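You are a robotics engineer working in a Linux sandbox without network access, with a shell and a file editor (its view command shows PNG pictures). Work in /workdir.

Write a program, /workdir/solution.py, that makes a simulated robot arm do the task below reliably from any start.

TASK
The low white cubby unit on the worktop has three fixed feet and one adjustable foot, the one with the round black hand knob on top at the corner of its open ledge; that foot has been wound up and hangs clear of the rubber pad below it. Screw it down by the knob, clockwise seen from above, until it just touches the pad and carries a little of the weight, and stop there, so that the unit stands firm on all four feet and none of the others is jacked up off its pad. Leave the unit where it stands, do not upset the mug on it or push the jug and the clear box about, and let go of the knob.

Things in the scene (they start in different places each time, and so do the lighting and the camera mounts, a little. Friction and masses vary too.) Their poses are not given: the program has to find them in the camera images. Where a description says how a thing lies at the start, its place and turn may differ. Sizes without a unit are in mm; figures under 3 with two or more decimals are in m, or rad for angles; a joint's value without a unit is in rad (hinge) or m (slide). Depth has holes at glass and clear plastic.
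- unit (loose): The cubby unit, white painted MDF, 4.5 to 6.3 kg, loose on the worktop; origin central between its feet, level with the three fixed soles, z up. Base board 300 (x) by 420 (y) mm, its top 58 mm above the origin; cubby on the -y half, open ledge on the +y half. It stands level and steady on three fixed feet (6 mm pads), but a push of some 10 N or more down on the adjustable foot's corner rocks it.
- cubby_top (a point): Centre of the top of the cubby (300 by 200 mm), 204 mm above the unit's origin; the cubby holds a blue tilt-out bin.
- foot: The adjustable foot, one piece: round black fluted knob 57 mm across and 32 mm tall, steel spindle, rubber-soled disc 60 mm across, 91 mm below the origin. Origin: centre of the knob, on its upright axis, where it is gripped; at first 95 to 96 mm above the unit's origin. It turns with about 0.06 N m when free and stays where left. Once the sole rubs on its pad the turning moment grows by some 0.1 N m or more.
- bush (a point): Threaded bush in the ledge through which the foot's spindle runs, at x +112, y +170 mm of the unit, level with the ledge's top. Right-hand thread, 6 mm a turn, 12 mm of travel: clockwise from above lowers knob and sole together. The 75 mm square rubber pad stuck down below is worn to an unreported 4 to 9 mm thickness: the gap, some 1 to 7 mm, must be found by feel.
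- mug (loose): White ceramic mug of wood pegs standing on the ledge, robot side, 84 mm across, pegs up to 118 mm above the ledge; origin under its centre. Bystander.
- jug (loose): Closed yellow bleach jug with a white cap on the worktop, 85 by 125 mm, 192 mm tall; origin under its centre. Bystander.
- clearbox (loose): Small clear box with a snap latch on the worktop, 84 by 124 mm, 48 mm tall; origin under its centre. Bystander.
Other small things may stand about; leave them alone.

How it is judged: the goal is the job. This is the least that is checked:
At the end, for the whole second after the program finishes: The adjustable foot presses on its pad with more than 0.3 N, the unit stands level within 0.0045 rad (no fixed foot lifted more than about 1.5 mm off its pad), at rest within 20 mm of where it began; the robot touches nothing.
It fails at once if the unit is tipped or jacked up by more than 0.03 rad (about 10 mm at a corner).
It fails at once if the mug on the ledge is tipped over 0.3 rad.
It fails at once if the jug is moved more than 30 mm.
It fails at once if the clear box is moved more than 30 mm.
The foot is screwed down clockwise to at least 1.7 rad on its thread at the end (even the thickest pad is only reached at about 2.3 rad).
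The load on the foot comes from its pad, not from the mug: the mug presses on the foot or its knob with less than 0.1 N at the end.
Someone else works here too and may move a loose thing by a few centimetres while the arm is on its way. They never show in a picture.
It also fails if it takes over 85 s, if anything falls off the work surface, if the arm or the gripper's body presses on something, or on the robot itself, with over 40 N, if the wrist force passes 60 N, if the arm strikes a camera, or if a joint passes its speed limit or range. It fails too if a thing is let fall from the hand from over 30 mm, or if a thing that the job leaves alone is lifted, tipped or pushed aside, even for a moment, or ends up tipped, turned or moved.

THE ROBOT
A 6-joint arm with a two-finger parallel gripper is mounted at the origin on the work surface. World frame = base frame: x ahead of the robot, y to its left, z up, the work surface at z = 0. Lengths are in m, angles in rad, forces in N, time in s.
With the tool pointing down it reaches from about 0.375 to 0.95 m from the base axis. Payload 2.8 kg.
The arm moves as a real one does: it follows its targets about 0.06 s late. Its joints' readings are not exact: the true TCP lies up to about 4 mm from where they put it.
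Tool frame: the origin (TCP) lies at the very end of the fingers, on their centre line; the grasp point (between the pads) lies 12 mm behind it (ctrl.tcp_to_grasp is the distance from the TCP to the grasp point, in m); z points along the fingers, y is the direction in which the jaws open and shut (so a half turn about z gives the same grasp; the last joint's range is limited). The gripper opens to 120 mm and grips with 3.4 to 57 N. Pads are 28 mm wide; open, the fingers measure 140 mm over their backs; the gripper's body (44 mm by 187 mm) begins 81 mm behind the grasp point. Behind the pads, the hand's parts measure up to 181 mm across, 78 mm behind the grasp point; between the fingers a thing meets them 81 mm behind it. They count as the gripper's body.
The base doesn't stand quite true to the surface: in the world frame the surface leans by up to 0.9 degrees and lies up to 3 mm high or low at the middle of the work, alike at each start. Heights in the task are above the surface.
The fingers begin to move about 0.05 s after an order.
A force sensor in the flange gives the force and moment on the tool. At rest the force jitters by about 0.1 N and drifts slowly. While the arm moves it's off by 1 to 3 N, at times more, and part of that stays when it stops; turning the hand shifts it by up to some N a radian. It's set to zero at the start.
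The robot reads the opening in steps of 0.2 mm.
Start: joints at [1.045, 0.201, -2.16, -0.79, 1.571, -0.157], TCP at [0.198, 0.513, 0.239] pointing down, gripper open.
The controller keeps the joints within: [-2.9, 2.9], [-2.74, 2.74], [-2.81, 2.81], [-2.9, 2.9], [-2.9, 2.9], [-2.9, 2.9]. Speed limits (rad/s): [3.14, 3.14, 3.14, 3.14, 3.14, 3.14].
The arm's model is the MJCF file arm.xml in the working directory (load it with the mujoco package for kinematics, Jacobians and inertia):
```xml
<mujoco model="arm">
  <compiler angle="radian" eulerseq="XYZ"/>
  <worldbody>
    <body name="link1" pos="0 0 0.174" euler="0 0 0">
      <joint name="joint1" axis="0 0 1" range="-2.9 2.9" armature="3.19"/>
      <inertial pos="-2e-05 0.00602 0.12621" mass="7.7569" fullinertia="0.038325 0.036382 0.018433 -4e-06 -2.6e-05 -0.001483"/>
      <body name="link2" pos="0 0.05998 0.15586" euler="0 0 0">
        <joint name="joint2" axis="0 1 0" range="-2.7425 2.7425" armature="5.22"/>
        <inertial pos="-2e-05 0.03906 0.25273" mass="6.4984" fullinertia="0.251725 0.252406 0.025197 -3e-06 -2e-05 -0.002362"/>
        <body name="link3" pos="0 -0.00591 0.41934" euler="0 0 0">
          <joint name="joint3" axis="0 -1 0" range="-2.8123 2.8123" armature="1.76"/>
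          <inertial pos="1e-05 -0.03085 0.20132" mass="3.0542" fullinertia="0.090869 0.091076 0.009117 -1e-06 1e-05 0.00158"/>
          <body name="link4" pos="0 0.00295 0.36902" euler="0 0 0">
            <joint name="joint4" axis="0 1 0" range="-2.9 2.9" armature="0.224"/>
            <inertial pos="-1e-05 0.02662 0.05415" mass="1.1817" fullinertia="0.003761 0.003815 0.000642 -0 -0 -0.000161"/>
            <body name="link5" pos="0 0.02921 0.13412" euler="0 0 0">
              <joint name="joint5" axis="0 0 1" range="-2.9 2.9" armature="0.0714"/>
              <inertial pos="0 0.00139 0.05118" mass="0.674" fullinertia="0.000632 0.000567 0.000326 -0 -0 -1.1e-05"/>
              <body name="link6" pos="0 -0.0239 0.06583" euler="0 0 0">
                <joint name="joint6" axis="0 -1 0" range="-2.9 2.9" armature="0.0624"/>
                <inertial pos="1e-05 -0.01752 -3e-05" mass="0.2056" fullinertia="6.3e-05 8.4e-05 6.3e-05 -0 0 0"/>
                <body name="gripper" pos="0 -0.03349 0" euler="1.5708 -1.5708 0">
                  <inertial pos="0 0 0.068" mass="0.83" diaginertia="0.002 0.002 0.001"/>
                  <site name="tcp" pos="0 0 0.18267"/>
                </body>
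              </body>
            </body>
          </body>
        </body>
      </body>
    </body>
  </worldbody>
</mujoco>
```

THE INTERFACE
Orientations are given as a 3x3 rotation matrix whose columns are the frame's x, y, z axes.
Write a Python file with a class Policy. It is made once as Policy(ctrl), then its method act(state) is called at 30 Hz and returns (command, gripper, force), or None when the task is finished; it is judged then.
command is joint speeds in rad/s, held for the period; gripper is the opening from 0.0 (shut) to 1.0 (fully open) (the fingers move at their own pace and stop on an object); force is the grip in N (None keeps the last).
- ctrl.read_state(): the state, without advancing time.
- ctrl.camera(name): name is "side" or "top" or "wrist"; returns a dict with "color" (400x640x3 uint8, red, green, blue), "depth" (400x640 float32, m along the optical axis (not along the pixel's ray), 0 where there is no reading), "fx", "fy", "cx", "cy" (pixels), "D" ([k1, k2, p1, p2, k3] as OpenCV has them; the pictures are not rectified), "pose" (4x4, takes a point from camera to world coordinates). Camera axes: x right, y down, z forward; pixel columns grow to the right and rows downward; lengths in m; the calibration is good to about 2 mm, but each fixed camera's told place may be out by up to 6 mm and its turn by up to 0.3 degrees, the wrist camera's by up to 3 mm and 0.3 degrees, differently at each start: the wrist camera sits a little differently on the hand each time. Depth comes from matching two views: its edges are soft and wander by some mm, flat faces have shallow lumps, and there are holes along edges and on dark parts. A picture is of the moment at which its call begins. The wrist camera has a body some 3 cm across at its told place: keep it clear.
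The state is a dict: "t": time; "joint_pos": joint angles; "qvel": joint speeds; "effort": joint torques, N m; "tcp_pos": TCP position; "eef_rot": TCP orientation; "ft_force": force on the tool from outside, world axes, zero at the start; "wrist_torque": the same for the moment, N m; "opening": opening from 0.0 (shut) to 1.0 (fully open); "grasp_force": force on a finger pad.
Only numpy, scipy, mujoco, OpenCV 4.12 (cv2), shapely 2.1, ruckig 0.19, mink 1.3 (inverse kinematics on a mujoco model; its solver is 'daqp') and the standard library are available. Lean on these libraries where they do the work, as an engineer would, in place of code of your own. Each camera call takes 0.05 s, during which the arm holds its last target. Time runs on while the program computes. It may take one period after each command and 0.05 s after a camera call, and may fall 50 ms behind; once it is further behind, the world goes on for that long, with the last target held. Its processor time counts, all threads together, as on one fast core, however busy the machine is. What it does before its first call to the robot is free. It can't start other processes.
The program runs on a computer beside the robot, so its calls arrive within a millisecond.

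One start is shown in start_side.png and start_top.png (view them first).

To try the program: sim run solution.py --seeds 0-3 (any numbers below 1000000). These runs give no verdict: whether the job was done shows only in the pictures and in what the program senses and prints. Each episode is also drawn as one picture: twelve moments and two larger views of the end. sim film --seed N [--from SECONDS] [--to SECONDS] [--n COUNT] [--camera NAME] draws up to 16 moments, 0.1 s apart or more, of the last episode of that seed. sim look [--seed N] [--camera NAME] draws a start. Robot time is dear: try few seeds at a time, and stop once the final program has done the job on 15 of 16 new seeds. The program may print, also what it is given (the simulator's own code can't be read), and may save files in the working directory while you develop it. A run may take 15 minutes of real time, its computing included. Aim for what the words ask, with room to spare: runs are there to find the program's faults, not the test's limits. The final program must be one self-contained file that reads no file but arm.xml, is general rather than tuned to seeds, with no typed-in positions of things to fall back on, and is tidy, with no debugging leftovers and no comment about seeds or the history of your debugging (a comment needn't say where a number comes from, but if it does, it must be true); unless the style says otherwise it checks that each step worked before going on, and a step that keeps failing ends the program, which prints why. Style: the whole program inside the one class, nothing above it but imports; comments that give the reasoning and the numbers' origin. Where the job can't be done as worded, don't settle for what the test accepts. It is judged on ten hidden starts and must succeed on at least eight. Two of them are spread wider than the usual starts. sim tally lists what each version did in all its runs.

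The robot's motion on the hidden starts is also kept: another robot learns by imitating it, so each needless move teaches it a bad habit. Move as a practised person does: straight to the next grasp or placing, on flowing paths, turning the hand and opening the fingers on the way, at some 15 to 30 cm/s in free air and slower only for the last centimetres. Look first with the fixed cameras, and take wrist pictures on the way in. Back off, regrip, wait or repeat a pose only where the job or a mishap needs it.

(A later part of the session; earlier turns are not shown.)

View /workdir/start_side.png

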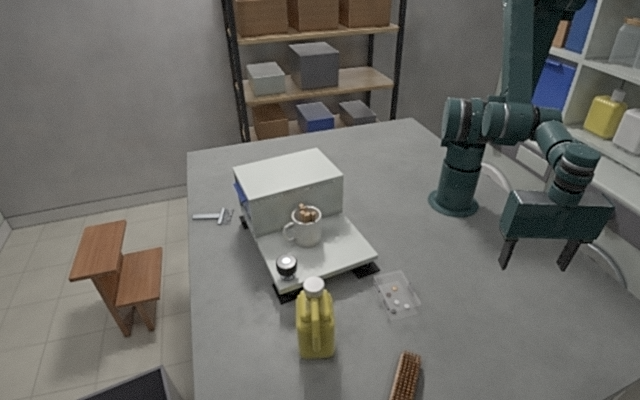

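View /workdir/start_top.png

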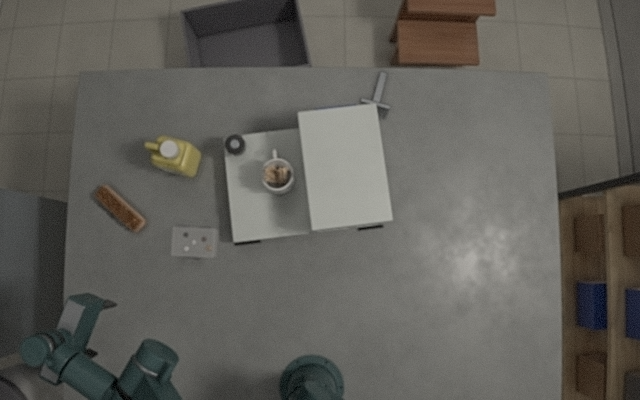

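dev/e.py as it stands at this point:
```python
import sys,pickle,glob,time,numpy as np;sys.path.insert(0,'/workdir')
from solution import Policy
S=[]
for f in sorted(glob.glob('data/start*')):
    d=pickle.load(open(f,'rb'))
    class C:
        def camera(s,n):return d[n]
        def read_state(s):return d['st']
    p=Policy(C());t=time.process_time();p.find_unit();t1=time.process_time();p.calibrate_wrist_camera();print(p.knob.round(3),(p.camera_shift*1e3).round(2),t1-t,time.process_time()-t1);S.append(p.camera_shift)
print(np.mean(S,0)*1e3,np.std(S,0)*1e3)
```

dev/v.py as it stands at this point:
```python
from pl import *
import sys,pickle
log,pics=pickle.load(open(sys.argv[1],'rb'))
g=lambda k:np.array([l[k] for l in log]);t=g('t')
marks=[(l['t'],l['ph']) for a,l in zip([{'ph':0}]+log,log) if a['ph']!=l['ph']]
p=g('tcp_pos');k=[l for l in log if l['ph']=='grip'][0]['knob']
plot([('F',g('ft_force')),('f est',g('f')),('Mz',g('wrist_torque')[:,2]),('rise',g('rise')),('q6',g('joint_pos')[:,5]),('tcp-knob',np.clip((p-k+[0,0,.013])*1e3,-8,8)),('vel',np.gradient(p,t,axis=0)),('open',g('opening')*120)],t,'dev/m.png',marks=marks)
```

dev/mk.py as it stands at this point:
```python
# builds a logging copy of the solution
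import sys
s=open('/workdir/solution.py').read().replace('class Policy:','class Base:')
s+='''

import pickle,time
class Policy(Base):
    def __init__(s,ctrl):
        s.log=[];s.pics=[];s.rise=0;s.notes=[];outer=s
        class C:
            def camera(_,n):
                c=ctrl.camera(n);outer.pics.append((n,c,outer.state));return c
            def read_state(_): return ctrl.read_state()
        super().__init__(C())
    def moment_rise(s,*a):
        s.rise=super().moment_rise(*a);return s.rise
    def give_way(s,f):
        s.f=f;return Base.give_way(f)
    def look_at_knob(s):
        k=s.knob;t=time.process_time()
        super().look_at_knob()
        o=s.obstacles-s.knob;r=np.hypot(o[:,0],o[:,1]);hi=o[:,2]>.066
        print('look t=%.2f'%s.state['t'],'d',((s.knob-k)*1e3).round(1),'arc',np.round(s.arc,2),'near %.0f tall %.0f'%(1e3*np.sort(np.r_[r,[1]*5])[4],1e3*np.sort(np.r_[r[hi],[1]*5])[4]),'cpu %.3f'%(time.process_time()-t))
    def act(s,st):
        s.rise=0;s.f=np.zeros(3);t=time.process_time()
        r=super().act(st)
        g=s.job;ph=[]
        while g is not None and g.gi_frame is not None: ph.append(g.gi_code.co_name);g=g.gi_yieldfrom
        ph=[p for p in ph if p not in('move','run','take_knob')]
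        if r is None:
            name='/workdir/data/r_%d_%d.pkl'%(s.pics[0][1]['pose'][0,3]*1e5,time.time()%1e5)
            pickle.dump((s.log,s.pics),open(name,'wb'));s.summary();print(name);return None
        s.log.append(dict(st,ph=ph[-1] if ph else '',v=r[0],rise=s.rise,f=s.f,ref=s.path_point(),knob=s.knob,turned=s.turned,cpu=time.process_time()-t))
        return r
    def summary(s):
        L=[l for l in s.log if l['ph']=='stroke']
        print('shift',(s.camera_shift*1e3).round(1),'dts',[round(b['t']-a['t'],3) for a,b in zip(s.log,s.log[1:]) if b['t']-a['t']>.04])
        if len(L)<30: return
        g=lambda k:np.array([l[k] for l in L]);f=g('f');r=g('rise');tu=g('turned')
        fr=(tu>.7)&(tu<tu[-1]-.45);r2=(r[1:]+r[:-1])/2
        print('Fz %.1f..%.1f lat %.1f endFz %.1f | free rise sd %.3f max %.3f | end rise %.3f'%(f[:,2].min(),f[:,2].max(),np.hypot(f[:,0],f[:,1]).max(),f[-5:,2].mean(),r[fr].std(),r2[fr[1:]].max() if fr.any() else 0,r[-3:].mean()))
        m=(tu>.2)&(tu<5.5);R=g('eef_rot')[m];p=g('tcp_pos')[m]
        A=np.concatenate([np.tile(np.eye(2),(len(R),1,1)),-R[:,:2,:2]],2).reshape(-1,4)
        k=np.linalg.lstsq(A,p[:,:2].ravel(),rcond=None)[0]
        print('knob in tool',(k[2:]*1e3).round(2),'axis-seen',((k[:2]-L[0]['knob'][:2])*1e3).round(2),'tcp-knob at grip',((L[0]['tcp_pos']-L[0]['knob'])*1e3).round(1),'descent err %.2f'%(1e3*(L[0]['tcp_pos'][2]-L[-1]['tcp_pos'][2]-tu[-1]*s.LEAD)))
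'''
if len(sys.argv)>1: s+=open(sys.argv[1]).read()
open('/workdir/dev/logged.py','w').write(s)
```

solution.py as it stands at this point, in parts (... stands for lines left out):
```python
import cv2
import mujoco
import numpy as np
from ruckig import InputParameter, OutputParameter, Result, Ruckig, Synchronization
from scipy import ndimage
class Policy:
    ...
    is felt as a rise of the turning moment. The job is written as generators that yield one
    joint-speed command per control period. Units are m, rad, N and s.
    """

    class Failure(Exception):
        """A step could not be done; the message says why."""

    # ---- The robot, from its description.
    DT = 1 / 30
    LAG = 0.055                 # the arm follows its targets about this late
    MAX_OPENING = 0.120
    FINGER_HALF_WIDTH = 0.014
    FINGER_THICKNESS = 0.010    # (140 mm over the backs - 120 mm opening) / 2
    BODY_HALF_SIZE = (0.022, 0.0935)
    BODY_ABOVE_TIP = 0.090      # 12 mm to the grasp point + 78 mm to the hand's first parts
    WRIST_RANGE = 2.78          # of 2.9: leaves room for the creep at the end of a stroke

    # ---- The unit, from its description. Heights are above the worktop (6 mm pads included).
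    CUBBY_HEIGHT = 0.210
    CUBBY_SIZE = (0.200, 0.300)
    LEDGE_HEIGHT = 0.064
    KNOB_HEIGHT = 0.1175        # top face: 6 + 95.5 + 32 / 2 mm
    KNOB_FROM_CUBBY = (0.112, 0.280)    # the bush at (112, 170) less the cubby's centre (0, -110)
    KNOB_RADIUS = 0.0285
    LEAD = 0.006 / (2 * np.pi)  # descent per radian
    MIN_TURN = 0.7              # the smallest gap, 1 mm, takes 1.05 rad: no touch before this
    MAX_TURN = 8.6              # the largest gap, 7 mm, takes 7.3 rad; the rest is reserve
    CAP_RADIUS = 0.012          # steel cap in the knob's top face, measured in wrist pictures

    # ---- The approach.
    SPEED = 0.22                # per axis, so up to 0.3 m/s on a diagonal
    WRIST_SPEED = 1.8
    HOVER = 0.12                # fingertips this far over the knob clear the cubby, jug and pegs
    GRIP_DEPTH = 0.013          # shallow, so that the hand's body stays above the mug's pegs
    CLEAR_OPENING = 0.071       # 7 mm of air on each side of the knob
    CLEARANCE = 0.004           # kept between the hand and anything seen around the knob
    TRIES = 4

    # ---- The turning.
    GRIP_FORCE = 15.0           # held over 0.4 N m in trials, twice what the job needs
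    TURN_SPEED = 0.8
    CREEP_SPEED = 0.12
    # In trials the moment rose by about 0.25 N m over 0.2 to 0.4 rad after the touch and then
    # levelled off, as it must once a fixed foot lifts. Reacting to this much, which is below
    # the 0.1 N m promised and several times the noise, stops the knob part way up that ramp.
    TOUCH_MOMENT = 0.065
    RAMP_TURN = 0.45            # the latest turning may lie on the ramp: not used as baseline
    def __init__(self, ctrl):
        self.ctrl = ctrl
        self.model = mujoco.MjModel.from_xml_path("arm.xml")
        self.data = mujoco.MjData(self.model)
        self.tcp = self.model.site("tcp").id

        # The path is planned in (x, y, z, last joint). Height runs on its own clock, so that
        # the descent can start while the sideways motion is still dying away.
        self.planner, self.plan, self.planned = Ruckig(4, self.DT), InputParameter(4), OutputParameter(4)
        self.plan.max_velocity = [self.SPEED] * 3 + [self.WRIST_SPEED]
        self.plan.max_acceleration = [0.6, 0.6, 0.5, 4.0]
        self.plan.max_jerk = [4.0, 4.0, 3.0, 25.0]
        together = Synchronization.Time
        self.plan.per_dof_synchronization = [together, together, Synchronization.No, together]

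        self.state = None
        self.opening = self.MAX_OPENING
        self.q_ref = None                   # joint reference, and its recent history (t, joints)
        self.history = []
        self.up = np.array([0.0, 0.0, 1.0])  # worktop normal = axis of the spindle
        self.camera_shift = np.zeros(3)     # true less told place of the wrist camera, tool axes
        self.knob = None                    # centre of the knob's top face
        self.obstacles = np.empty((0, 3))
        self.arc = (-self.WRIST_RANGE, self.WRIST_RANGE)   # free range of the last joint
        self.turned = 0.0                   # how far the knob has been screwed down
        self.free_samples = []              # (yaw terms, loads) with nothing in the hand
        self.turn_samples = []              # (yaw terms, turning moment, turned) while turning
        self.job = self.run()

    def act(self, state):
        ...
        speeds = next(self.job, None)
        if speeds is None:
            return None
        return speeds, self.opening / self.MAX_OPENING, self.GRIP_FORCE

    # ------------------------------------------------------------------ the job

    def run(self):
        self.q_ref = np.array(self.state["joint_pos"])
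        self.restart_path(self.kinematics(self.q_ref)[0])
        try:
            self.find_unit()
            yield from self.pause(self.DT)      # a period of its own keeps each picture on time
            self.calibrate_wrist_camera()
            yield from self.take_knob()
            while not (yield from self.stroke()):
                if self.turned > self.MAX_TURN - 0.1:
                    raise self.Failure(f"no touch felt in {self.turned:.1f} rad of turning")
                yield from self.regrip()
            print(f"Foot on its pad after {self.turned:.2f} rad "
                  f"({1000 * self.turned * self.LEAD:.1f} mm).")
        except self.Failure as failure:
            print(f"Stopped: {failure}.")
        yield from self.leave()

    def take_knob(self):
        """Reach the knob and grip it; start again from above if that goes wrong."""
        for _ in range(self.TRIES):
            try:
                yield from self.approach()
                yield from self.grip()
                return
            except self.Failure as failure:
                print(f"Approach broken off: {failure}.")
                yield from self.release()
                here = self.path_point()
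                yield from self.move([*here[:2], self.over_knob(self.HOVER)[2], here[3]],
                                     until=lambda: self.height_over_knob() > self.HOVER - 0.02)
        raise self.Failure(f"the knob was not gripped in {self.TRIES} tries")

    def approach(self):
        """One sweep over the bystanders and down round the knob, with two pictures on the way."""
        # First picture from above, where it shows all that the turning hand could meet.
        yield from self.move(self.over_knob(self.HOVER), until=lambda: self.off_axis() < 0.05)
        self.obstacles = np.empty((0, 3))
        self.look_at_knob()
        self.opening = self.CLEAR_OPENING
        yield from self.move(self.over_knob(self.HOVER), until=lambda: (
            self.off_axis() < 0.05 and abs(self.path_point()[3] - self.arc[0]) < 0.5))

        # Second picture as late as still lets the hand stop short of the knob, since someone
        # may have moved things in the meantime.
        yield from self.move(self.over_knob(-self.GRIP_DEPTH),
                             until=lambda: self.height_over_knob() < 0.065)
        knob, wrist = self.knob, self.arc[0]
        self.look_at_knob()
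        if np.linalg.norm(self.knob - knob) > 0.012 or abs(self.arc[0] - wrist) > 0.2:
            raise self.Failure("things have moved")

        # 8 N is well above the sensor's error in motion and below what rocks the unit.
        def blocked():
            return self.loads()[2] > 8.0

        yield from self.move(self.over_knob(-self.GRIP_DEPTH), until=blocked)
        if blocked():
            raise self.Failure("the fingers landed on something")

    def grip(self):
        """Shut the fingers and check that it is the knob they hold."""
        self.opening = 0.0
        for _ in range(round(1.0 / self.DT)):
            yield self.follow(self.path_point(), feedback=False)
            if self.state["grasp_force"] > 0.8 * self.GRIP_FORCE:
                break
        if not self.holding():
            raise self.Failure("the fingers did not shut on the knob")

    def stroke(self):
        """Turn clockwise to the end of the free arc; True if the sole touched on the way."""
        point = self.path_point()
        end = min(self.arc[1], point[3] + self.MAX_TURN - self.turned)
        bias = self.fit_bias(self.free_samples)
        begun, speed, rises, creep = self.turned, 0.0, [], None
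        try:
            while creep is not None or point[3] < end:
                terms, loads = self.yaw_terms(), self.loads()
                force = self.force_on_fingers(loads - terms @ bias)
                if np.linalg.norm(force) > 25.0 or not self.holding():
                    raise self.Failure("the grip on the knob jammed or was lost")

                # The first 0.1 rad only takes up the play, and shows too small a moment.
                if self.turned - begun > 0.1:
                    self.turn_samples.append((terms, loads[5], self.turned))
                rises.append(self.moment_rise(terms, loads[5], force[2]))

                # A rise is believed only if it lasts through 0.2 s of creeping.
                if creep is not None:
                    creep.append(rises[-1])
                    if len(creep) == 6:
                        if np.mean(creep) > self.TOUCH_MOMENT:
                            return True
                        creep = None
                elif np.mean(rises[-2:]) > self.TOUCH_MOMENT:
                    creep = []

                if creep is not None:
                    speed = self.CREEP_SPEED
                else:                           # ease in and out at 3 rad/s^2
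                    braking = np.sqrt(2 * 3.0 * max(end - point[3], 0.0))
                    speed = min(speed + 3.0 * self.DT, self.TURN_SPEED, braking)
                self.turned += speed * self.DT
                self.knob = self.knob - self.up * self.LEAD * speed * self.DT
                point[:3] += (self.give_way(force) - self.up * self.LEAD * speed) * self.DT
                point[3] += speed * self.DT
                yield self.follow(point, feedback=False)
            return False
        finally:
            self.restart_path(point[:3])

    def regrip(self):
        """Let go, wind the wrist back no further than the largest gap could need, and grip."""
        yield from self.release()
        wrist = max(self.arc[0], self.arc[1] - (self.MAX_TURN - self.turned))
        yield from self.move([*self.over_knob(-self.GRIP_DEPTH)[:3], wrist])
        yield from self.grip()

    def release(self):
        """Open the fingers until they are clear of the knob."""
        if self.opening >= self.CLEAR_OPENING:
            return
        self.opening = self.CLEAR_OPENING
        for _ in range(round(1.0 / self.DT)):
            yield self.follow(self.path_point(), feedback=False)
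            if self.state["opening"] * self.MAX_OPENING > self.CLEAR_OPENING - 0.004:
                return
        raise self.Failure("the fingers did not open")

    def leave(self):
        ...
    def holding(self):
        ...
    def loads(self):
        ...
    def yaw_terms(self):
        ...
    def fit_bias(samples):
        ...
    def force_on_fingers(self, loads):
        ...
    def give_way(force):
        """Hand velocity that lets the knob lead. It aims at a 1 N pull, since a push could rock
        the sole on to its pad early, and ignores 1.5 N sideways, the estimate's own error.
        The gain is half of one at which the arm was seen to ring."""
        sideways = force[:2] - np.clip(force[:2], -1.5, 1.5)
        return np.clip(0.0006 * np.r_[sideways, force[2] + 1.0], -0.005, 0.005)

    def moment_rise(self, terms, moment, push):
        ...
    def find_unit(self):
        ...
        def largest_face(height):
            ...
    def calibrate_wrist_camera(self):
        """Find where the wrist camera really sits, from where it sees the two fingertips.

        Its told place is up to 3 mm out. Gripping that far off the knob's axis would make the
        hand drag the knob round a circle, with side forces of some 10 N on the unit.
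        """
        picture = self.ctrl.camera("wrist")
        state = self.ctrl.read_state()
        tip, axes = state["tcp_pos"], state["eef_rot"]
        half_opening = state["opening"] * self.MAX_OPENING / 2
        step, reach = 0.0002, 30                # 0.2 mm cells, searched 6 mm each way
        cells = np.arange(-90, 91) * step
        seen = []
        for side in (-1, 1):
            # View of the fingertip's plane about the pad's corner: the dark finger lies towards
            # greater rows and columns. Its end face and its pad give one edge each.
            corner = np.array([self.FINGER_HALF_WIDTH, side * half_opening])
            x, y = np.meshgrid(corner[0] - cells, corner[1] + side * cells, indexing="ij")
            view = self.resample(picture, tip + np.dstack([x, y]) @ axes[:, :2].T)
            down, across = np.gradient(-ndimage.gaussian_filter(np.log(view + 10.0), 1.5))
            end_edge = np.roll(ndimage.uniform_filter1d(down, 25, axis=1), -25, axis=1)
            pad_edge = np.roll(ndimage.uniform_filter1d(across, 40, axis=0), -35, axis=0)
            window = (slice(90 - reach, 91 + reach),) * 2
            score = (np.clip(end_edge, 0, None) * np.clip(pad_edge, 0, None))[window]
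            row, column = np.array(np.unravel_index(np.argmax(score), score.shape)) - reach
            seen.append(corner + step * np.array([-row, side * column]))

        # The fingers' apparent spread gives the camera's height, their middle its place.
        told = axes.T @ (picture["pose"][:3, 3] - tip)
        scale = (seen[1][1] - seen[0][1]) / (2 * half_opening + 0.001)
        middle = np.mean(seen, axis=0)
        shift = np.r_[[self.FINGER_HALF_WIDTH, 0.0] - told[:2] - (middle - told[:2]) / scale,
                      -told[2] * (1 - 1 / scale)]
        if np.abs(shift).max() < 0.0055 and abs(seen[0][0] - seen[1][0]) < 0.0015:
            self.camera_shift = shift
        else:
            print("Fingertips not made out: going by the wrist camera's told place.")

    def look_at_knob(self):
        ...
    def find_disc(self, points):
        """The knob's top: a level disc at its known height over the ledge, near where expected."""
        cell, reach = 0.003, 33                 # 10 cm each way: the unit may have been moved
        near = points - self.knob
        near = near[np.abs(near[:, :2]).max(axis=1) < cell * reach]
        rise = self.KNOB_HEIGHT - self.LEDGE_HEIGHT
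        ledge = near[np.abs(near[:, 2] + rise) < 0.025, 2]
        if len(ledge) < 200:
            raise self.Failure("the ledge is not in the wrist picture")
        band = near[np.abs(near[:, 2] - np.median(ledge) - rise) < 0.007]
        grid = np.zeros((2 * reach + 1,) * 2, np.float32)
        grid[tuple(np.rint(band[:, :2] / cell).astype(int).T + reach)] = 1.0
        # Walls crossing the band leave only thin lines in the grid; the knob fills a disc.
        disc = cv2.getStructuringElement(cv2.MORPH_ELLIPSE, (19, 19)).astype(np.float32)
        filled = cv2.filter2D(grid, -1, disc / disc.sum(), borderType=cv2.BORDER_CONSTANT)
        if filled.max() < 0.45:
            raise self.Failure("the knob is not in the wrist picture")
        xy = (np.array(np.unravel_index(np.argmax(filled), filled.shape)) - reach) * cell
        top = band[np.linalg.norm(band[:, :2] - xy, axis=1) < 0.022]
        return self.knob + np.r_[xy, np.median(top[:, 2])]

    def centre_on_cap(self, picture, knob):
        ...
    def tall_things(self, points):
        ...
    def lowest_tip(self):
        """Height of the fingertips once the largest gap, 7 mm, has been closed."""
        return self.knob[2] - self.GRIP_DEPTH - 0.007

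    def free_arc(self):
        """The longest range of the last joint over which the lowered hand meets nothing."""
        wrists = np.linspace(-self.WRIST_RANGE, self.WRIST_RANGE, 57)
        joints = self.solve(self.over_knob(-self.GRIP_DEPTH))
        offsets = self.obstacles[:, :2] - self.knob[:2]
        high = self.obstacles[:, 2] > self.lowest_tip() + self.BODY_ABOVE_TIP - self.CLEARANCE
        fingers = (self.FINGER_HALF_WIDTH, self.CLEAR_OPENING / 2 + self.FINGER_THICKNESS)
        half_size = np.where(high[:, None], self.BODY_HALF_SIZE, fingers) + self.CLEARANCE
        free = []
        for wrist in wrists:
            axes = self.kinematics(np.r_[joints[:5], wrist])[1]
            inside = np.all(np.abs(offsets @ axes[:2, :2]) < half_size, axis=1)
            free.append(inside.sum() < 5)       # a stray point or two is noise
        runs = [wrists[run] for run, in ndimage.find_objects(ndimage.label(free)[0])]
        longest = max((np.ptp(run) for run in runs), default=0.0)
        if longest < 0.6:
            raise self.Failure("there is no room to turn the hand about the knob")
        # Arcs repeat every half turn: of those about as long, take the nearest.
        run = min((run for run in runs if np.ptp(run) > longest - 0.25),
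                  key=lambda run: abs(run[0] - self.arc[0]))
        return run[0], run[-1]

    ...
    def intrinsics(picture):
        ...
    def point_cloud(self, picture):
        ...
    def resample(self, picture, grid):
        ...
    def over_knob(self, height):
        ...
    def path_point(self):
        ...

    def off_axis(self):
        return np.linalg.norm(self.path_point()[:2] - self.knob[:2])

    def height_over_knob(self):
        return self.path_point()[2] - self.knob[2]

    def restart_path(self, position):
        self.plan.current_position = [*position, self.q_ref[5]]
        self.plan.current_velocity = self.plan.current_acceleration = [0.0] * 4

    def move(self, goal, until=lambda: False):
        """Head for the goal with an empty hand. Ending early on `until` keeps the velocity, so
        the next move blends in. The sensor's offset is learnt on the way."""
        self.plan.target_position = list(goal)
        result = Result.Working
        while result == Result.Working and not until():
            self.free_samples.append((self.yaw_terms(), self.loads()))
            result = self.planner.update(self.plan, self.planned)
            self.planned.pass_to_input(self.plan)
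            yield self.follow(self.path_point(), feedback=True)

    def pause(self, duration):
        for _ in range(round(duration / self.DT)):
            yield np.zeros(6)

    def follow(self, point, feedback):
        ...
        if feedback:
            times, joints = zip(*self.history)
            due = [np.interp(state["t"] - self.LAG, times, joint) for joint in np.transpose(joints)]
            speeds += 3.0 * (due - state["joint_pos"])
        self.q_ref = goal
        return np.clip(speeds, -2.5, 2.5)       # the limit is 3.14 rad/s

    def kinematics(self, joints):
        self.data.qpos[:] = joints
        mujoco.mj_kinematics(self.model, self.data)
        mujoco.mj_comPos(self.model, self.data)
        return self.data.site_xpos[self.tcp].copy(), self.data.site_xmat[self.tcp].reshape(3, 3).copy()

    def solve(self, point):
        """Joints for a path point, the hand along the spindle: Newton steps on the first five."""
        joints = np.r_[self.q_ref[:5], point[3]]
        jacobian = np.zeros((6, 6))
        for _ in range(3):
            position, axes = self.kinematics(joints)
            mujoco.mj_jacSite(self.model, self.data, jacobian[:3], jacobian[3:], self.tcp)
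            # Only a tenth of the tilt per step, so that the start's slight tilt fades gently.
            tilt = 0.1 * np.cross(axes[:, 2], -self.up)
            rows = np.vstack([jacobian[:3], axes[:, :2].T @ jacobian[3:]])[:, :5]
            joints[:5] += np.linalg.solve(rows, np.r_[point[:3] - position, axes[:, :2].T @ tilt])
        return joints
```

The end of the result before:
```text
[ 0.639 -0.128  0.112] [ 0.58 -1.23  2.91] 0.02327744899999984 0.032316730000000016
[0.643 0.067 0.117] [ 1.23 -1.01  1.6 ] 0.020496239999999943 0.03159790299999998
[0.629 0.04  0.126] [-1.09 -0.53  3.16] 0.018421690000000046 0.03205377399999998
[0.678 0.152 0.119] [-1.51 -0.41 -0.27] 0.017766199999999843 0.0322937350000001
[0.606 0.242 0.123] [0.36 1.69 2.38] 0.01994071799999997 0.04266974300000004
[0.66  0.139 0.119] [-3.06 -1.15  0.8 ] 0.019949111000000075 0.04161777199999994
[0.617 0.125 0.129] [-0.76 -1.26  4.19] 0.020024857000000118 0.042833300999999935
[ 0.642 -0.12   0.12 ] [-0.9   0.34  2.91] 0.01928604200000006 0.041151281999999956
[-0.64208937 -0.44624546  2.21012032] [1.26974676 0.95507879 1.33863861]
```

```bash
cd /workdir; python - <<'E'
s=open('solution.py').read()
s=s.replace("(2 * half_opening + 0.001)","(2 * half_opening + self.PAD_OUTLINE_EXTRA)")
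s=s.replace("    BODY_HALF_SIZE =","    PAD_OUTLINE_EXTRA = 0.0026  # the pads' outlines look this much wider apart than the opening\n                                # (mean over many wrist pictures)\n    BODY_HALF_SIZE =")
open('solution.py','w').write(s)
E
python dev/e.py | tail -1; python dev/mk.py; sim run dev/logged.py --seeds 0-2
```

```text
[ 0.08722397 -0.55722953  0.08818432] [1.28653944 0.96771406 1.35634437]
seed 0: ran (9.83 s)
  peaks (forces smoothed over 0.04 s; joint_speed as a share of its limit): {'wrist_N': 9.04, 'joint_speed': 0.28}
  printed:
    look t=3.13 d [-5.   3.3  5.5] arc [-2.78  2.78] near 85 tall 1000 cpu 0.062
    look t=3.72 d [-0.2  0.   0.3] arc [-2.78  2.78] near 84 tall 1000 cpu 0.057
    Foot on its pad after 2.01 rad (1.9 mm).
    shift [ 1.4 -1.3  0.5] dts [0.083, 0.083, 0.083, 0.083]
    Fz -7.2..2.8 lat 7.8 endFz 0.8 | free rise sd 0.009 max 0.011 | end rise 0.149
    knob in tool [-0.62 -0.01] axis-seen [-0.08  0.33] tcp-knob at grip [ -0.5   0.7 -14.4] descent err -0.12
    /workdir/data/r_39049_15501.pkl
seed 1: ran (16.97 s)
  peaks (forces smoothed over 0.04 s; joint_speed as a share of its limit): {'wrist_N': 14.22, 'joint_speed': 0.57}
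  printed:
    look t=2.10 d [ 6.8 -8.  -2.4] arc [-2.78  2.78] near 91 tall 1000 cpu 0.063
    look t=2.72 d [-0.2 -0.3  0.1] arc [-2.78  2.78] near 90 tall 1000 cpu 0.055
    Foot on its pad after 6.27 rad (6.0 mm).
    shift [1.1 1.6 0.3] dts [0.083, 0.083, 0.083, 0.083]
    Fz -12.2..3.6 lat 9.4 endFz -2.0 | free rise sd 0.010 max 0.027 | end rise 0.113
    knob in tool [-0.03 -0.01] axis-seen [0.17 0.  ] tcp-knob at grip [  0.2   0.  -14.1] descent err -3.49
    /workdir/data/r_37225_15508.pkl
seed 2: ran (10.9 s)
  peaks (forces smoothed over 0.04 s; joint_speed as a share of its limit): {'wrist_N': 10.06, 'joint_speed': 0.4}
  printed:
    look t=2.27 d [ 0.  -0.3  2. ] arc [-2.78  2.78] near 1000 tall 1000 cpu 0.045
    look t=2.95 d [-1.5  0.8  0.3] arc [-2.78  2.78] near 1000 tall 1000 cpu 0.059
    Foot on its pad after 3.48 rad (3.3 mm).
    shift [ 2.  -1.1 -0.5] dts [0.083, 0.083, 0.083, 0.083]
    Fz -5.9..1.8 lat 7.5 endFz -0.2 | free rise sd 0.008 max 0.019 | end rise 0.132
    knob in tool [-0.19  0.02] axis-seen [-0.02 -0.43] tcp-knob at grip [ -0.2  -0.4 -14.3] descent err -0.06
    /workdir/data/r_38356_15503.pkl
seed 0 drawn, picture: /workdir/pics/film_14_0.png
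seed 1 drawn, picture: /workdir/pics/film_14_1.png
seed 2 drawn, picture: /workdir/pics/film_14_2.png
3 run
```

```bash
cd /workdir; python dev/v.py data/r_39049*; cp dev/m.png dev/m1.png; python dev/v.py data/r_37225*
```

View /workdir/dev/m.png

View /workdir/dev/m1.png

View /workdir/pics/film_14_1.png

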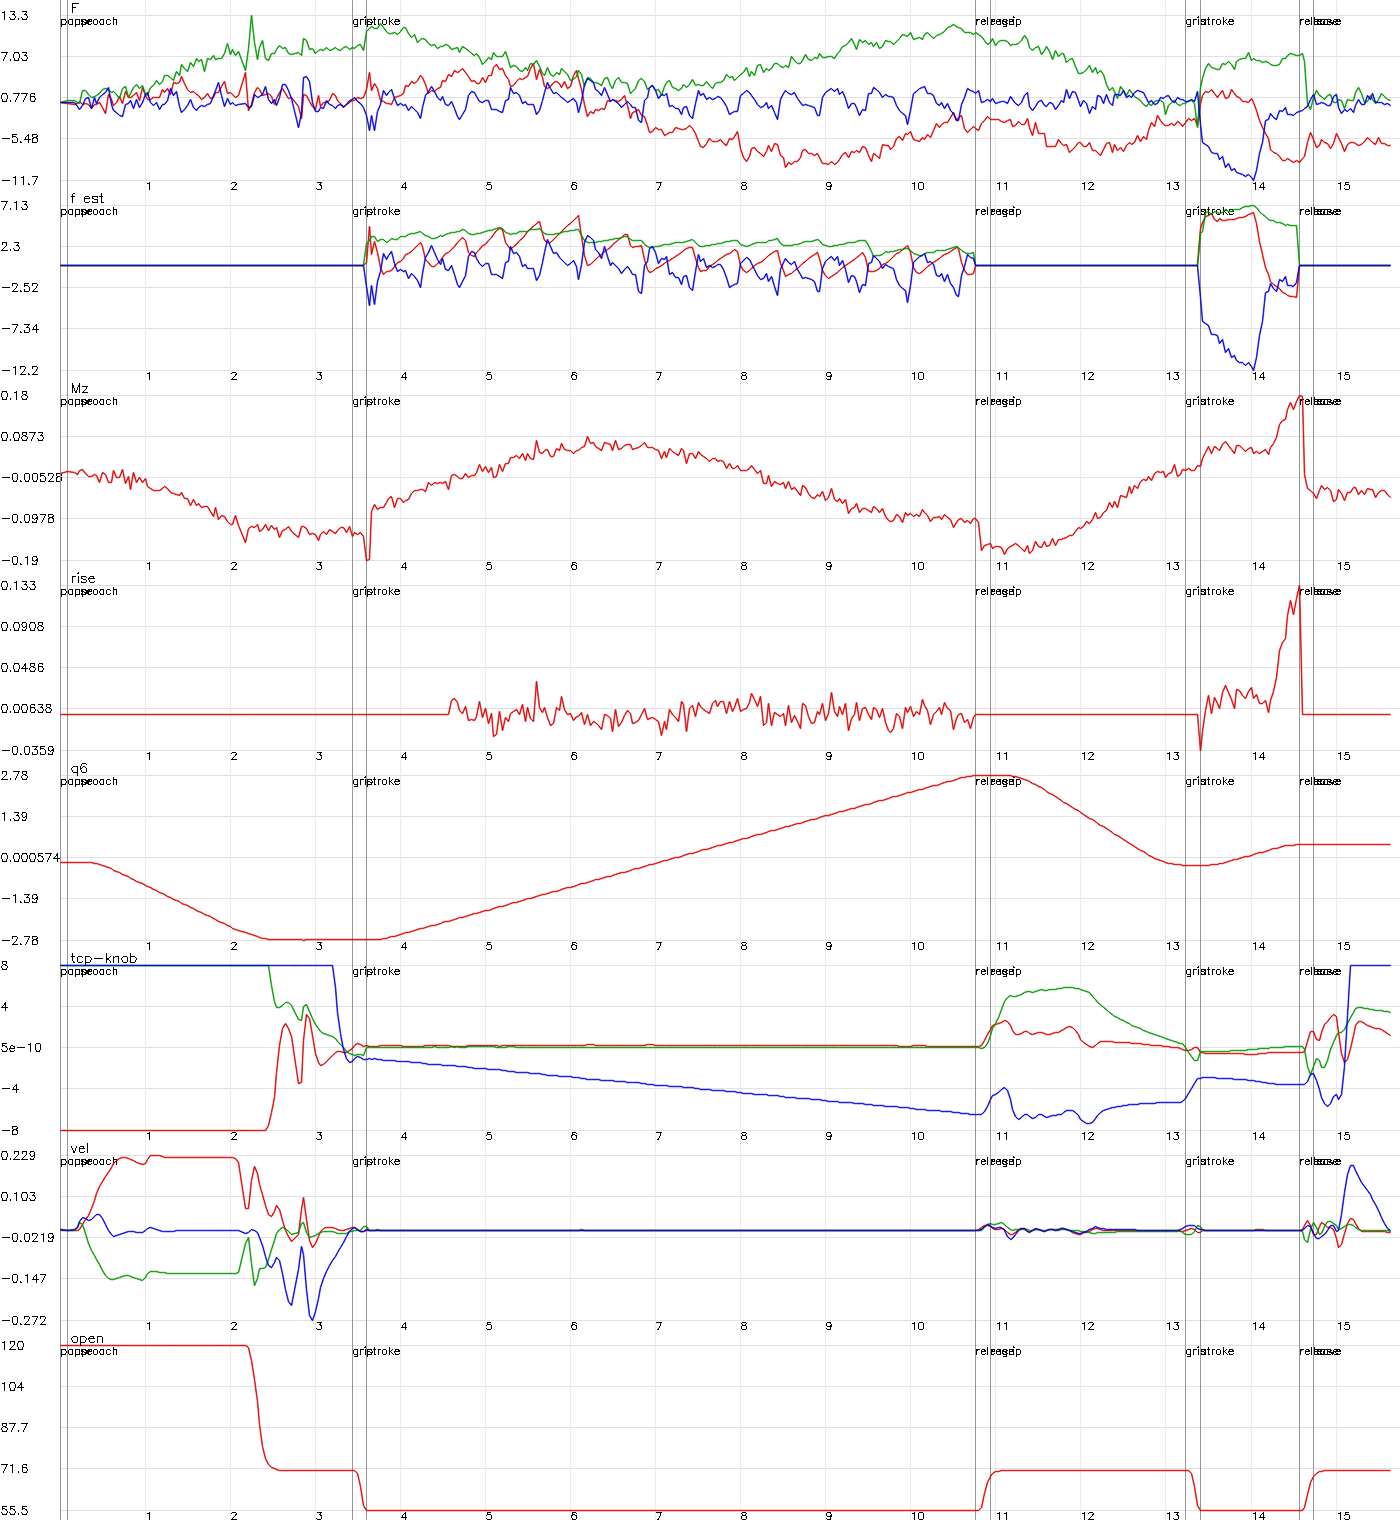

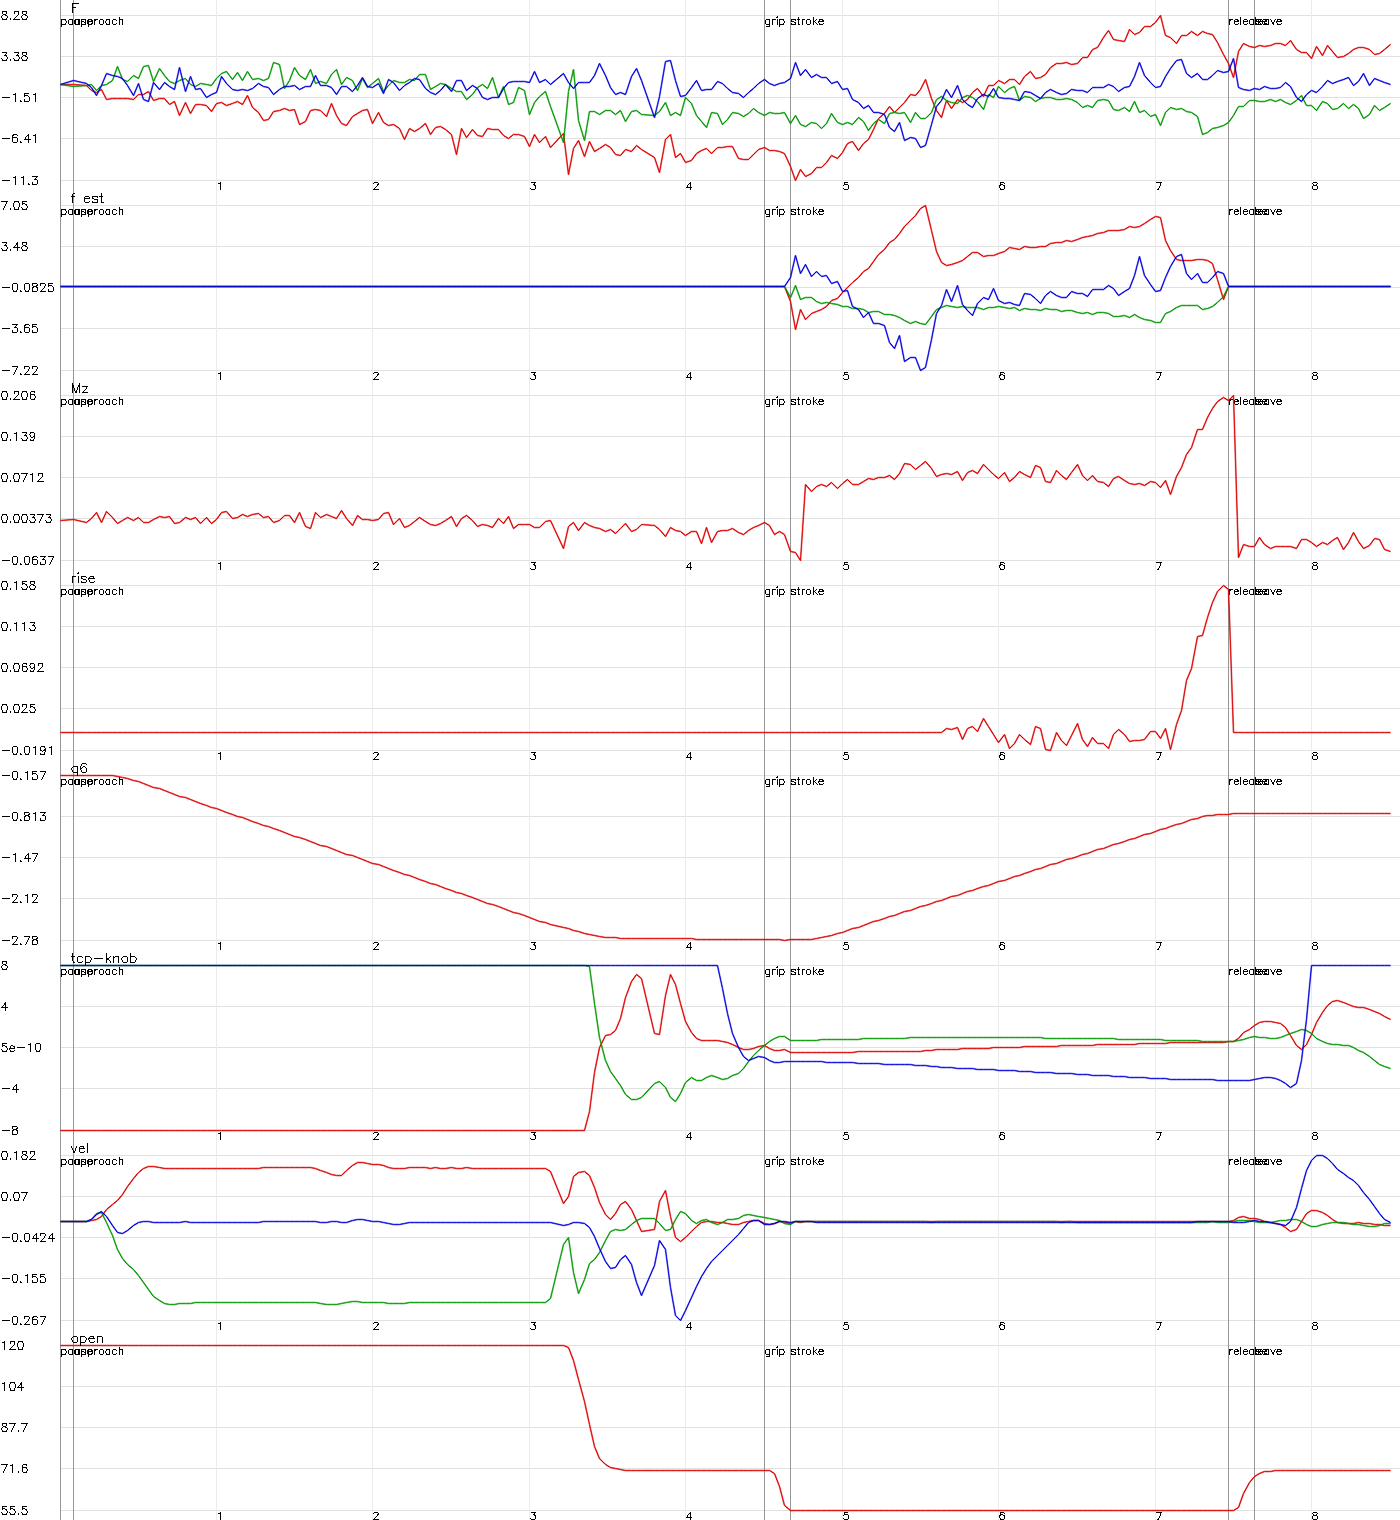

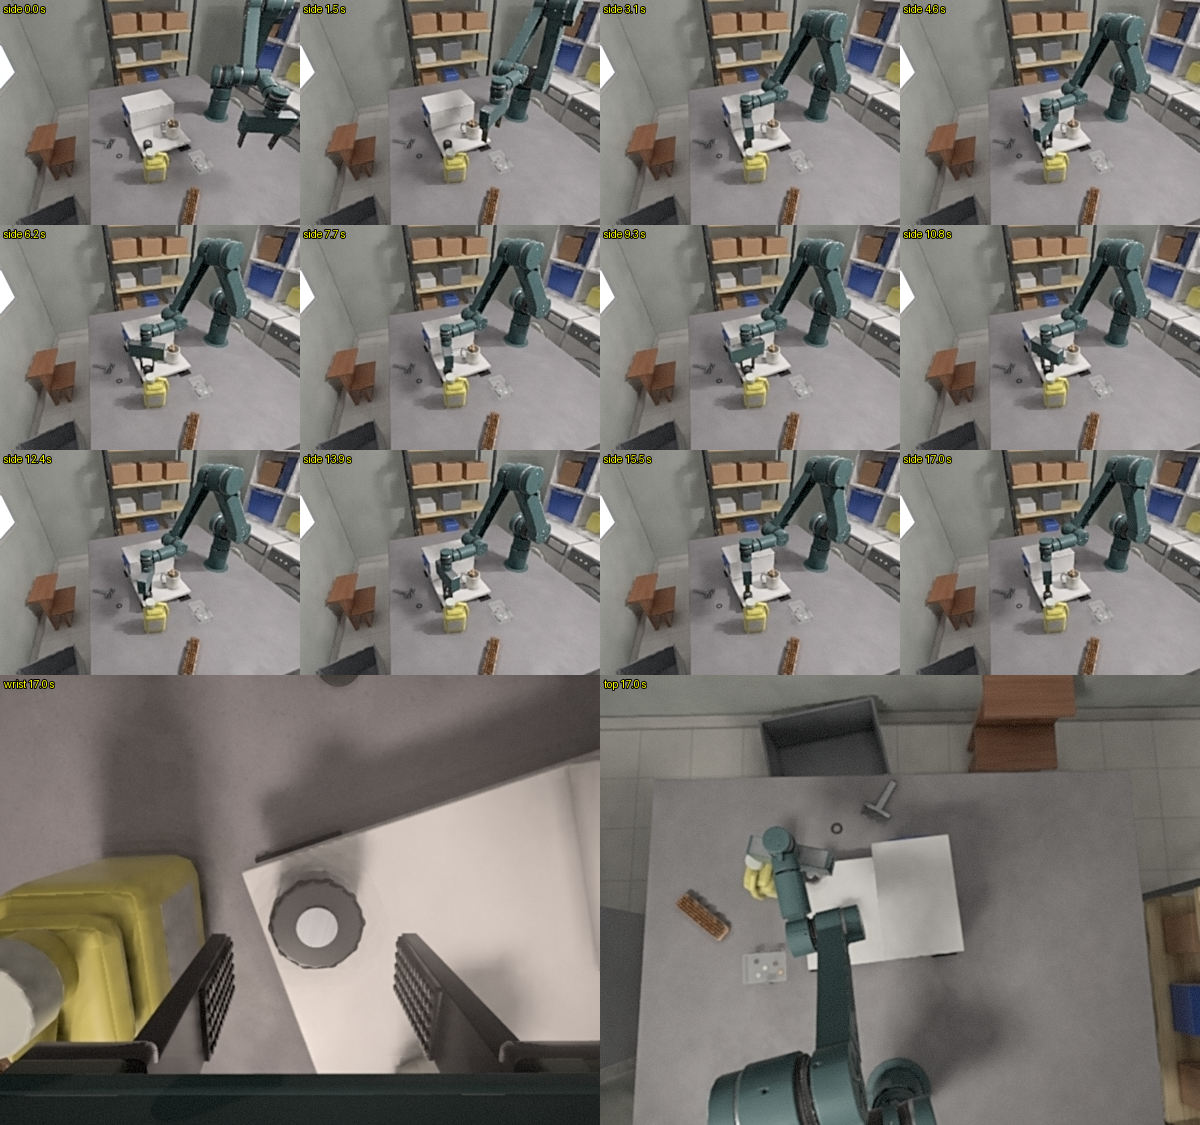

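```bash
cd /workdir; python - <<'E'
s=open('solution.py').read()
def rep(a,b):
    global s
    assert s.count(a)==1,(s.count(a),a)
    s=s.replace(a,b)
def between(a,b,new):
    global s
    i=s.index(a);j=s.index(b,i);s=s[:i]+new+s[j:]
between("    # ---- The robot","    # ---- The unit",'''    # ---- The robot, from its description.
    DT = 1 / 30
    START_JOINTS = (1.045, 0.201, -2.16, -0.79, 1.571, -0.157)
    WRIST_RANGE = 2.78          # of 2.9: leaves room for the creep at the end of a stroke
    MAX_OPENING = 0.120
    FINGER_HALF_WIDTH = 0.014
    CLEAR_OPENING = 0.071       # chosen: 7 mm of air on each side of the knob
    # The hand at that opening as boxes: half size along tool x and y, underside above the tips.
    HAND_PARTS = ((0.014, CLEAR_OPENING / 2 + 0.0100, 0.000),   # fingers, 140 mm when 120 open
                  (0.022, CLEAR_OPENING / 2 + 0.0305, 0.090),   # their carriers, 181 mm likewise
                  (0.022, 0.0935, 0.093))                       # body, 44 by 187 mm

''')
rep("    CLEAR_OPENING = 0.071       # 7 mm of air on each side of the knob\n","")
rep("    MAX_TURN = 8.6 ","    MAX_GAP = 0.007\n    MAX_TURN = 8.2 ")
rep("    CAP_RADIUS = 0.012          # steel cap in the knob's top face, measured in wrist pictures\n","""
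    # ---- Measured in wrist pictures.
    CAP_RADIUS = 0.012          # the steel cap in the knob's top face
    PAD_OUTLINE_EXTRA = 0.0026  # the pads' outlines look this much wider apart than the opening
""")
rep("CLEARANCE = 0.004           # kept between the hand and anything seen around the knob","CLEARANCE = 0.003           # kept between the hand and anything seen around the knob")
rep("TURN_SPEED = 0.8","TURN_SPEED = 0.9")
rep("""        self.q_ref = None                   # joint reference, and its recent history (t, joints)
        self.history = []
""","""        self.q_ref = None                   # the servos' target: the sum of the speeds sent
""")
between("    def run(self):","    def approach",'''    def run(self):
        # At the start the arm hangs some mrad below its servos' target, and the sag goes once
        # it moves. Counting from the stated start rather than the reading avoids a 5 mm error.
        reading = self.state["joint_pos"]
        self.anchor(self.START_JOINTS if np.allclose(reading, self.START_JOINTS, atol=0.02) else reading)
        try:
            self.find_unit()
            yield np.zeros(6)                   # a period between pictures, to keep up with time
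            self.calibrate_wrist_camera()
            yield from self.screw_down()
            print(f"Foot on its pad after {self.turned:.2f} rad "
                  f"({1000 * self.turned * self.LEAD:.1f} mm).")
        except self.Failure as failure:
            print(f"Stopped: {failure}.")
        yield from self.leave()

    def screw_down(self):
        """Grip and turn, stroke by stroke; after a mishap, look again from above."""
        way_in, mishaps = self.approach, 0
        while self.turned < self.MAX_TURN - 0.1:
            try:
                yield from way_in()
                yield from self.grip()
                if (yield from self.stroke()):
                    return
                way_in = self.wind_back
            except self.Failure as failure:
                mishaps += 1
                if mishaps == self.TRIES:
                    raise
                print(f"Trying again: {failure}.")
                yield from self.back_off()
                way_in = self.approach
        raise self.Failure(f"no touch felt in {self.turned:.1f} rad of turning")

''')
rep('''        if blocked():
            raise self.Failure("the fingers landed on something")
''','''        if blocked():
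            raise self.Failure("the fingers landed on something")
        yield from self.arrive()

    def arrive(self):
        """Check that the hand has reached the path's end; if it rests elsewhere, correct that."""
        goal = self.path_point()
        for _ in range(2):
            for _ in range(round(0.5 / self.DT)):
                if np.linalg.norm(self.state["tcp_pos"] - goal[:3]) < 0.0015:
                    return
                yield np.zeros(6)
            self.anchor(self.state["joint_pos"])
            yield from self.move(goal)
        raise self.Failure("the hand did not settle round the knob")
''')
rep('''            yield self.follow(self.path_point(), feedback=False)
            if self.state["grasp_force"]''','''            yield np.zeros(6)
            if self.state["grasp_force"]''')
rep("yield self.follow(point, feedback=False)","yield self.follow(point)")
between("    def regrip","    def leave",'''    def wind_back(self):
        """Let go and turn the wrist back, no further than the largest gap could still need."""
        yield from self.release()
        wrist = max(self.arc[0], self.arc[1] - (self.MAX_TURN - self.turned))
        yield from self.move([*self.over_knob(-self.GRIP_DEPTH)[:3], wrist])
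        yield from self.arrive()

    def release(self):
        """Open the fingers until they are clear of the knob."""
        if self.opening >= self.CLEAR_OPENING:
            return
        self.opening = self.CLEAR_OPENING
        # Joint friction lets the target stray some mm from the held hand, which would spring
        # there when freed: bring the target back to the hand while the fingers get going.
        point, held = self.path_point(), np.array(self.state["tcp_pos"])
        for _ in range(round(1.0 / self.DT)):
            point[:3] += 0.5 * (held - point[:3])
            yield self.follow(point)
            self.restart_path(point[:3])
            if self.state["opening"] * self.MAX_OPENING > self.CLEAR_OPENING - 0.004:
                return
        raise self.Failure("the fingers did not open")

    def back_off(self):
        """Rise straight clear of the bystanders, then take up the view from over the knob."""
        yield from self.release()
        goal = self.path_point()
        goal[2] = self.over_knob(self.HOVER)[2]
        yield from self.move(goal, until=lambda: self.height_over_knob() > self.HOVER - 0.03)
        yield from self.move(self.over_knob(self.HOVER))

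''')
rep("""ignores 1.5 N sideways, the estimate's own error.""","""ignores a harmless 2.5 N sideways.""")
rep("np.clip(force[:2], -1.5, 1.5)","np.clip(force[:2], -2.5, 2.5)")
rep("rise = self.KNOB_HEIGHT - self.LEDGE_HEIGHT\n","rise = self.KNOB_HEIGHT - self.LEDGE_HEIGHT - self.turned * self.LEAD\n")
rep('''largest gap, 7 mm, has been closed."""
        return self.knob[2] - self.GRIP_DEPTH - 0.007''','''largest gap has been closed."""
        return self.knob[2] - self.GRIP_DEPTH - max(self.MAX_GAP - self.turned * self.LEAD, 0.0)''')
between("        high = self.obstacles","        runs = [",'''        heights = self.obstacles[:, 2] - self.lowest_tip() + self.CLEARANCE
        free = []
        for wrist in wrists:
            axes = self.kinematics(np.r_[joints[:5], wrist])[1]
            x, y = np.abs(offsets @ axes[:2, :2]).T - self.CLEARANCE
            inside = np.any([(x < half_x) & (y < half_y) & (heights > underside)
                             for half_x, half_y, underside in self.HAND_PARTS], axis=0)
            free.append(inside.sum() < 5)       # a few stray points are noise
''')
rep("    def restart_path(self, position):",'''    def anchor(self, joints):
        """Take these joints as the servos' present target."""
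        self.q_ref = np.array(joints, float)
        self.restart_path(self.kinematics(self.q_ref)[0])

    def restart_path(self, position):''')
rep("yield self.follow(self.path_point(), feedback=True)","yield self.follow(self.path_point())")
between("    def pause","    def kinematics",'''    def follow(self, point):
        """Joint speeds that take the servos' target to the path point in one period. The servos
        close the last error themselves; feeding the readings back only hunts against friction."""
        speeds = np.clip((self.solve(point) - self.q_ref) / self.DT, -2.5, 2.5)    # limit: 3.14
        self.q_ref = self.q_ref + speeds * self.DT
        return speeds

''')
rep('''            # Only a tenth of the tilt per step, so that the start's slight tilt fades gently.
''','''            # Only a tenth of the tilt per step, so that the hand leans to the worktop gently.
''')
open('solution.py','w').write(s)
m=open('dev/mk.py').read().replace("'take_knob'","'screw_down'");open('dev/mk.py','w').write(m)
E
cat > dev/probe.py <<'E'

    # after the job: regrip and keep turning, to see the load left on the foot and where the plateau is
    def leave(s):
        s.summary(); s.summary=lambda:None
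        yield from s.release()
        for _ in range(20): yield np.zeros(6)
        yield from s.grip()
        p=s.path_point();bias=s.fit_bias(s.free_samples);out=[];s.RAMP_TURN=.45
        while len(out)<66 and p[3]<2.86:
            t,l=s.yaw_terms(),s.loads();f=s.force_on_fingers(l-t@bias)
            out.append((Base.moment_rise(s,t,l[5],0),f[2]));w=.3
            p[:3]+=s.give_way(f)*s.DT;p[3]+=w*s.DT
            yield s.follow(p)
        s.restart_path(p[:3]);o=np.array(out[:len(out)//3*3]).reshape(-1,3,2).mean(1)
        print('probe rise per .03 rad',o[:,0].round(2).tolist());print('   Fz',o[:,1].round(0).tolist())
        yield from super().leave()
E
python dev/mk.py dev/probe.py; sim run dev/logged.py --seeds 3-6
```

```text
seed 3: ran (19.67 s)
  peaks (forces smoothed over 0.04 s; joint_speed as a share of its limit): {'wrist_N': 7.85, 'joint_speed': 0.57}
  printed:
    look t=2.40 d [-2.2  4.2 -7. ] arc [-2.78  2.78] near 68 tall 1000 cpu 0.059
    look t=3.05 d [0.  0.  0.3] arc [-2.78  2.78] near 66 tall 1000 cpu 0.057
    Foot on its pad after 6.28 rad (6.0 mm).
    shift [-0.4 -0.6  1.1] dts [0.083, 0.083, 0.083, 0.083]
    Fz -6.3..3.7 lat 8.2 endFz 0.3 | free rise sd 0.011 max 0.012 | end rise 0.153
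    knob in tool [0.86 0.01] axis-seen [-0.58  0.  ] tcp-knob at grip [  0.3  -0.4 -12.1] descent err 1.03
    probe rise per .03 rad [0.03, 0.21, 0.26, 0.28, 0.28, 0.28, 0.28, 0.28, 0.23, 0.18, 0.18, 0.18, 0.18, 0.18, 0.18, 0.17, 0.18, 0.18, 0.18, 0.19, 0.18, 0.18]
       Fz [2.0, 3.0, 3.0, 2.0, 2.0, 3.0, 2.0, 3.0, 1.0, -6.0, -6.0, -5.0, -5.0, -5.0, -6.0, -6.0, -6.0, -6.0, -5.0, -5.0, -5.0, -6.0]
    /workdir/data/r_39764_15671.pkl
seed 4: ran (14.07 s)
  peaks (forces smoothed over 0.04 s; joint_speed as a share of its limit): {'wrist_N': 4.67, 'joint_speed': 0.37}
  printed:
    look t=2.43 d [ 0.5  0.5 -0.8] arc [-2.78  2.78] near 64 tall 1000 cpu 0.062
    look t=3.05 d [-0.2  0.   0.3] arc [-2.78  2.78] near 64 tall 1000 cpu 0.056
    Foot on its pad after 3.83 rad (3.7 mm).
    shift [-0.8 -0.5 -2.4] dts [0.083, 0.083, 0.083, 0.083]
    Fz -3.0..3.1 lat 4.7 endFz -1.1 | free rise sd 0.008 max 0.017 | end rise 0.155
    knob in tool [ 0.93 -0.03] axis-seen [-0.3   0.31] tcp-knob at grip [  0.6   0.1 -11.9] descent err -0.15
    probe rise per .03 rad [0.0, 0.19, 0.22, 0.26, 0.27, 0.29, 0.33, 0.32, 0.33, 0.32, 0.32, 0.33, 0.32, 0.32, 0.31, 0.31, 0.32, 0.32, 0.31, 0.31, 0.31, 0.31]
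       Fz [-2.0, -3.0, -3.0, -3.0, -3.0, -2.0, 1.0, 1.0, 1.0, 1.0, 1.0, 0.0, 0.0, 1.0, 1.0, 1.0, 1.0, 0.0, 0.0, 0.0, -1.0, -1.0]
    /workdir/data/r_37480_15667.pkl
seed 5: ran (11.87 s)
  peaks (forces smoothed over 0.04 s; joint_speed as a share of its limit): {'wrist_N': 4.51, 'joint_speed': 0.39}
  printed:
    look t=2.33 d [-8.5  5.5  0.5] arc [-2.78  2.78] near 69 tall 1000 cpu 0.059
    look t=2.95 d [0. 0. 0.] arc [-2.78  2.78] near 68 tall 1000 cpu 0.052
    Foot on its pad after 1.85 rad (1.8 mm).
    shift [-2.3 -1.3 -1.3] dts [0.083, 0.083, 0.083, 0.083]
    Fz -4.0..2.6 lat 3.5 endFz -0.4 | free rise sd 0.013 max 0.023 | end rise 0.119
    knob in tool [0.08 0.01] axis-seen [ 0.29 -0.32] tcp-knob at grip [  0.4  -0.4 -12. ] descent err -0.13
    probe rise per .03 rad [0.02, 0.16, 0.19, 0.25, 0.31, 0.31, 0.31, 0.31, 0.29, 0.31, 0.31, 0.3, 0.3, 0.32, 0.32, 0.32, 0.33, 0.31, 0.29, 0.3, 0.33, 0.33]
       Fz [-1.0, -2.0, -2.0, -2.0, -2.0, -2.0, -1.0, -1.0, -1.0, -2.0, -1.0, -1.0, -1.0, -1.0, -1.0, -1.0, -1.0, -1.0, -0.0, -0.0, -0.0, -1.0]
    /workdir/data/r_38395_15665.pkl
seed 6: ran (19.47 s)
  peaks (forces smoothed over 0.04 s; joint_speed as a share of its limit): {'wrist_N': 6.43, 'joint_speed': 0.57}
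  printed:
    look t=2.17 d [-2.   0.3 -8.6] arc [-2.78  2.78] near 1000 tall 1000 cpu 0.064
    look t=2.82 d [-0.2 -0.3  0.2] arc [-2.78  2.78] near 1000 tall 1000 cpu 0.054
    Foot on its pad after 6.46 rad (6.2 mm).
    shift [-0.  -1.4  2.1] dts [0.083, 0.083, 0.083, 0.083]
    Fz -6.4..2.2 lat 6.0 endFz 0.3 | free rise sd 0.021 max 0.033 | end rise 0.121
    knob in tool [0.48 0.01] axis-seen [0.08 0.27] tcp-knob at grip [  0.6   0.1 -11.9] descent err 1.15
    probe rise per .03 rad [-0.03, 0.12, 0.13, 0.16, 0.2, 0.21, 0.24, 0.23, 0.2, 0.23, 0.26, 0.29, 0.29, 0.29, 0.29, 0.29, 0.28, 0.27, 0.31, 0.32, 0.28, 0.29]
       Fz [-2.0, -3.0, -3.0, -2.0, -2.0, -3.0, -2.0, -2.0, -2.0, -2.0, -0.0, 3.0, 4.0, 4.0, 4.0, 4.0, 4.0, 4.0, 4.0, 5.0, 5.0, 5.0]
    /workdir/data/r_41084_15671.pkl
seed 3 drawn, picture: /workdir/pics/film_18_3.png
seed 4 drawn, picture: /workdir/pics/film_18_4.png
seed 5 drawn, picture: /workdir/pics/film_18_5.png
seed 6 drawn, picture: /workdir/pics/film_18_6.png
4 run
```

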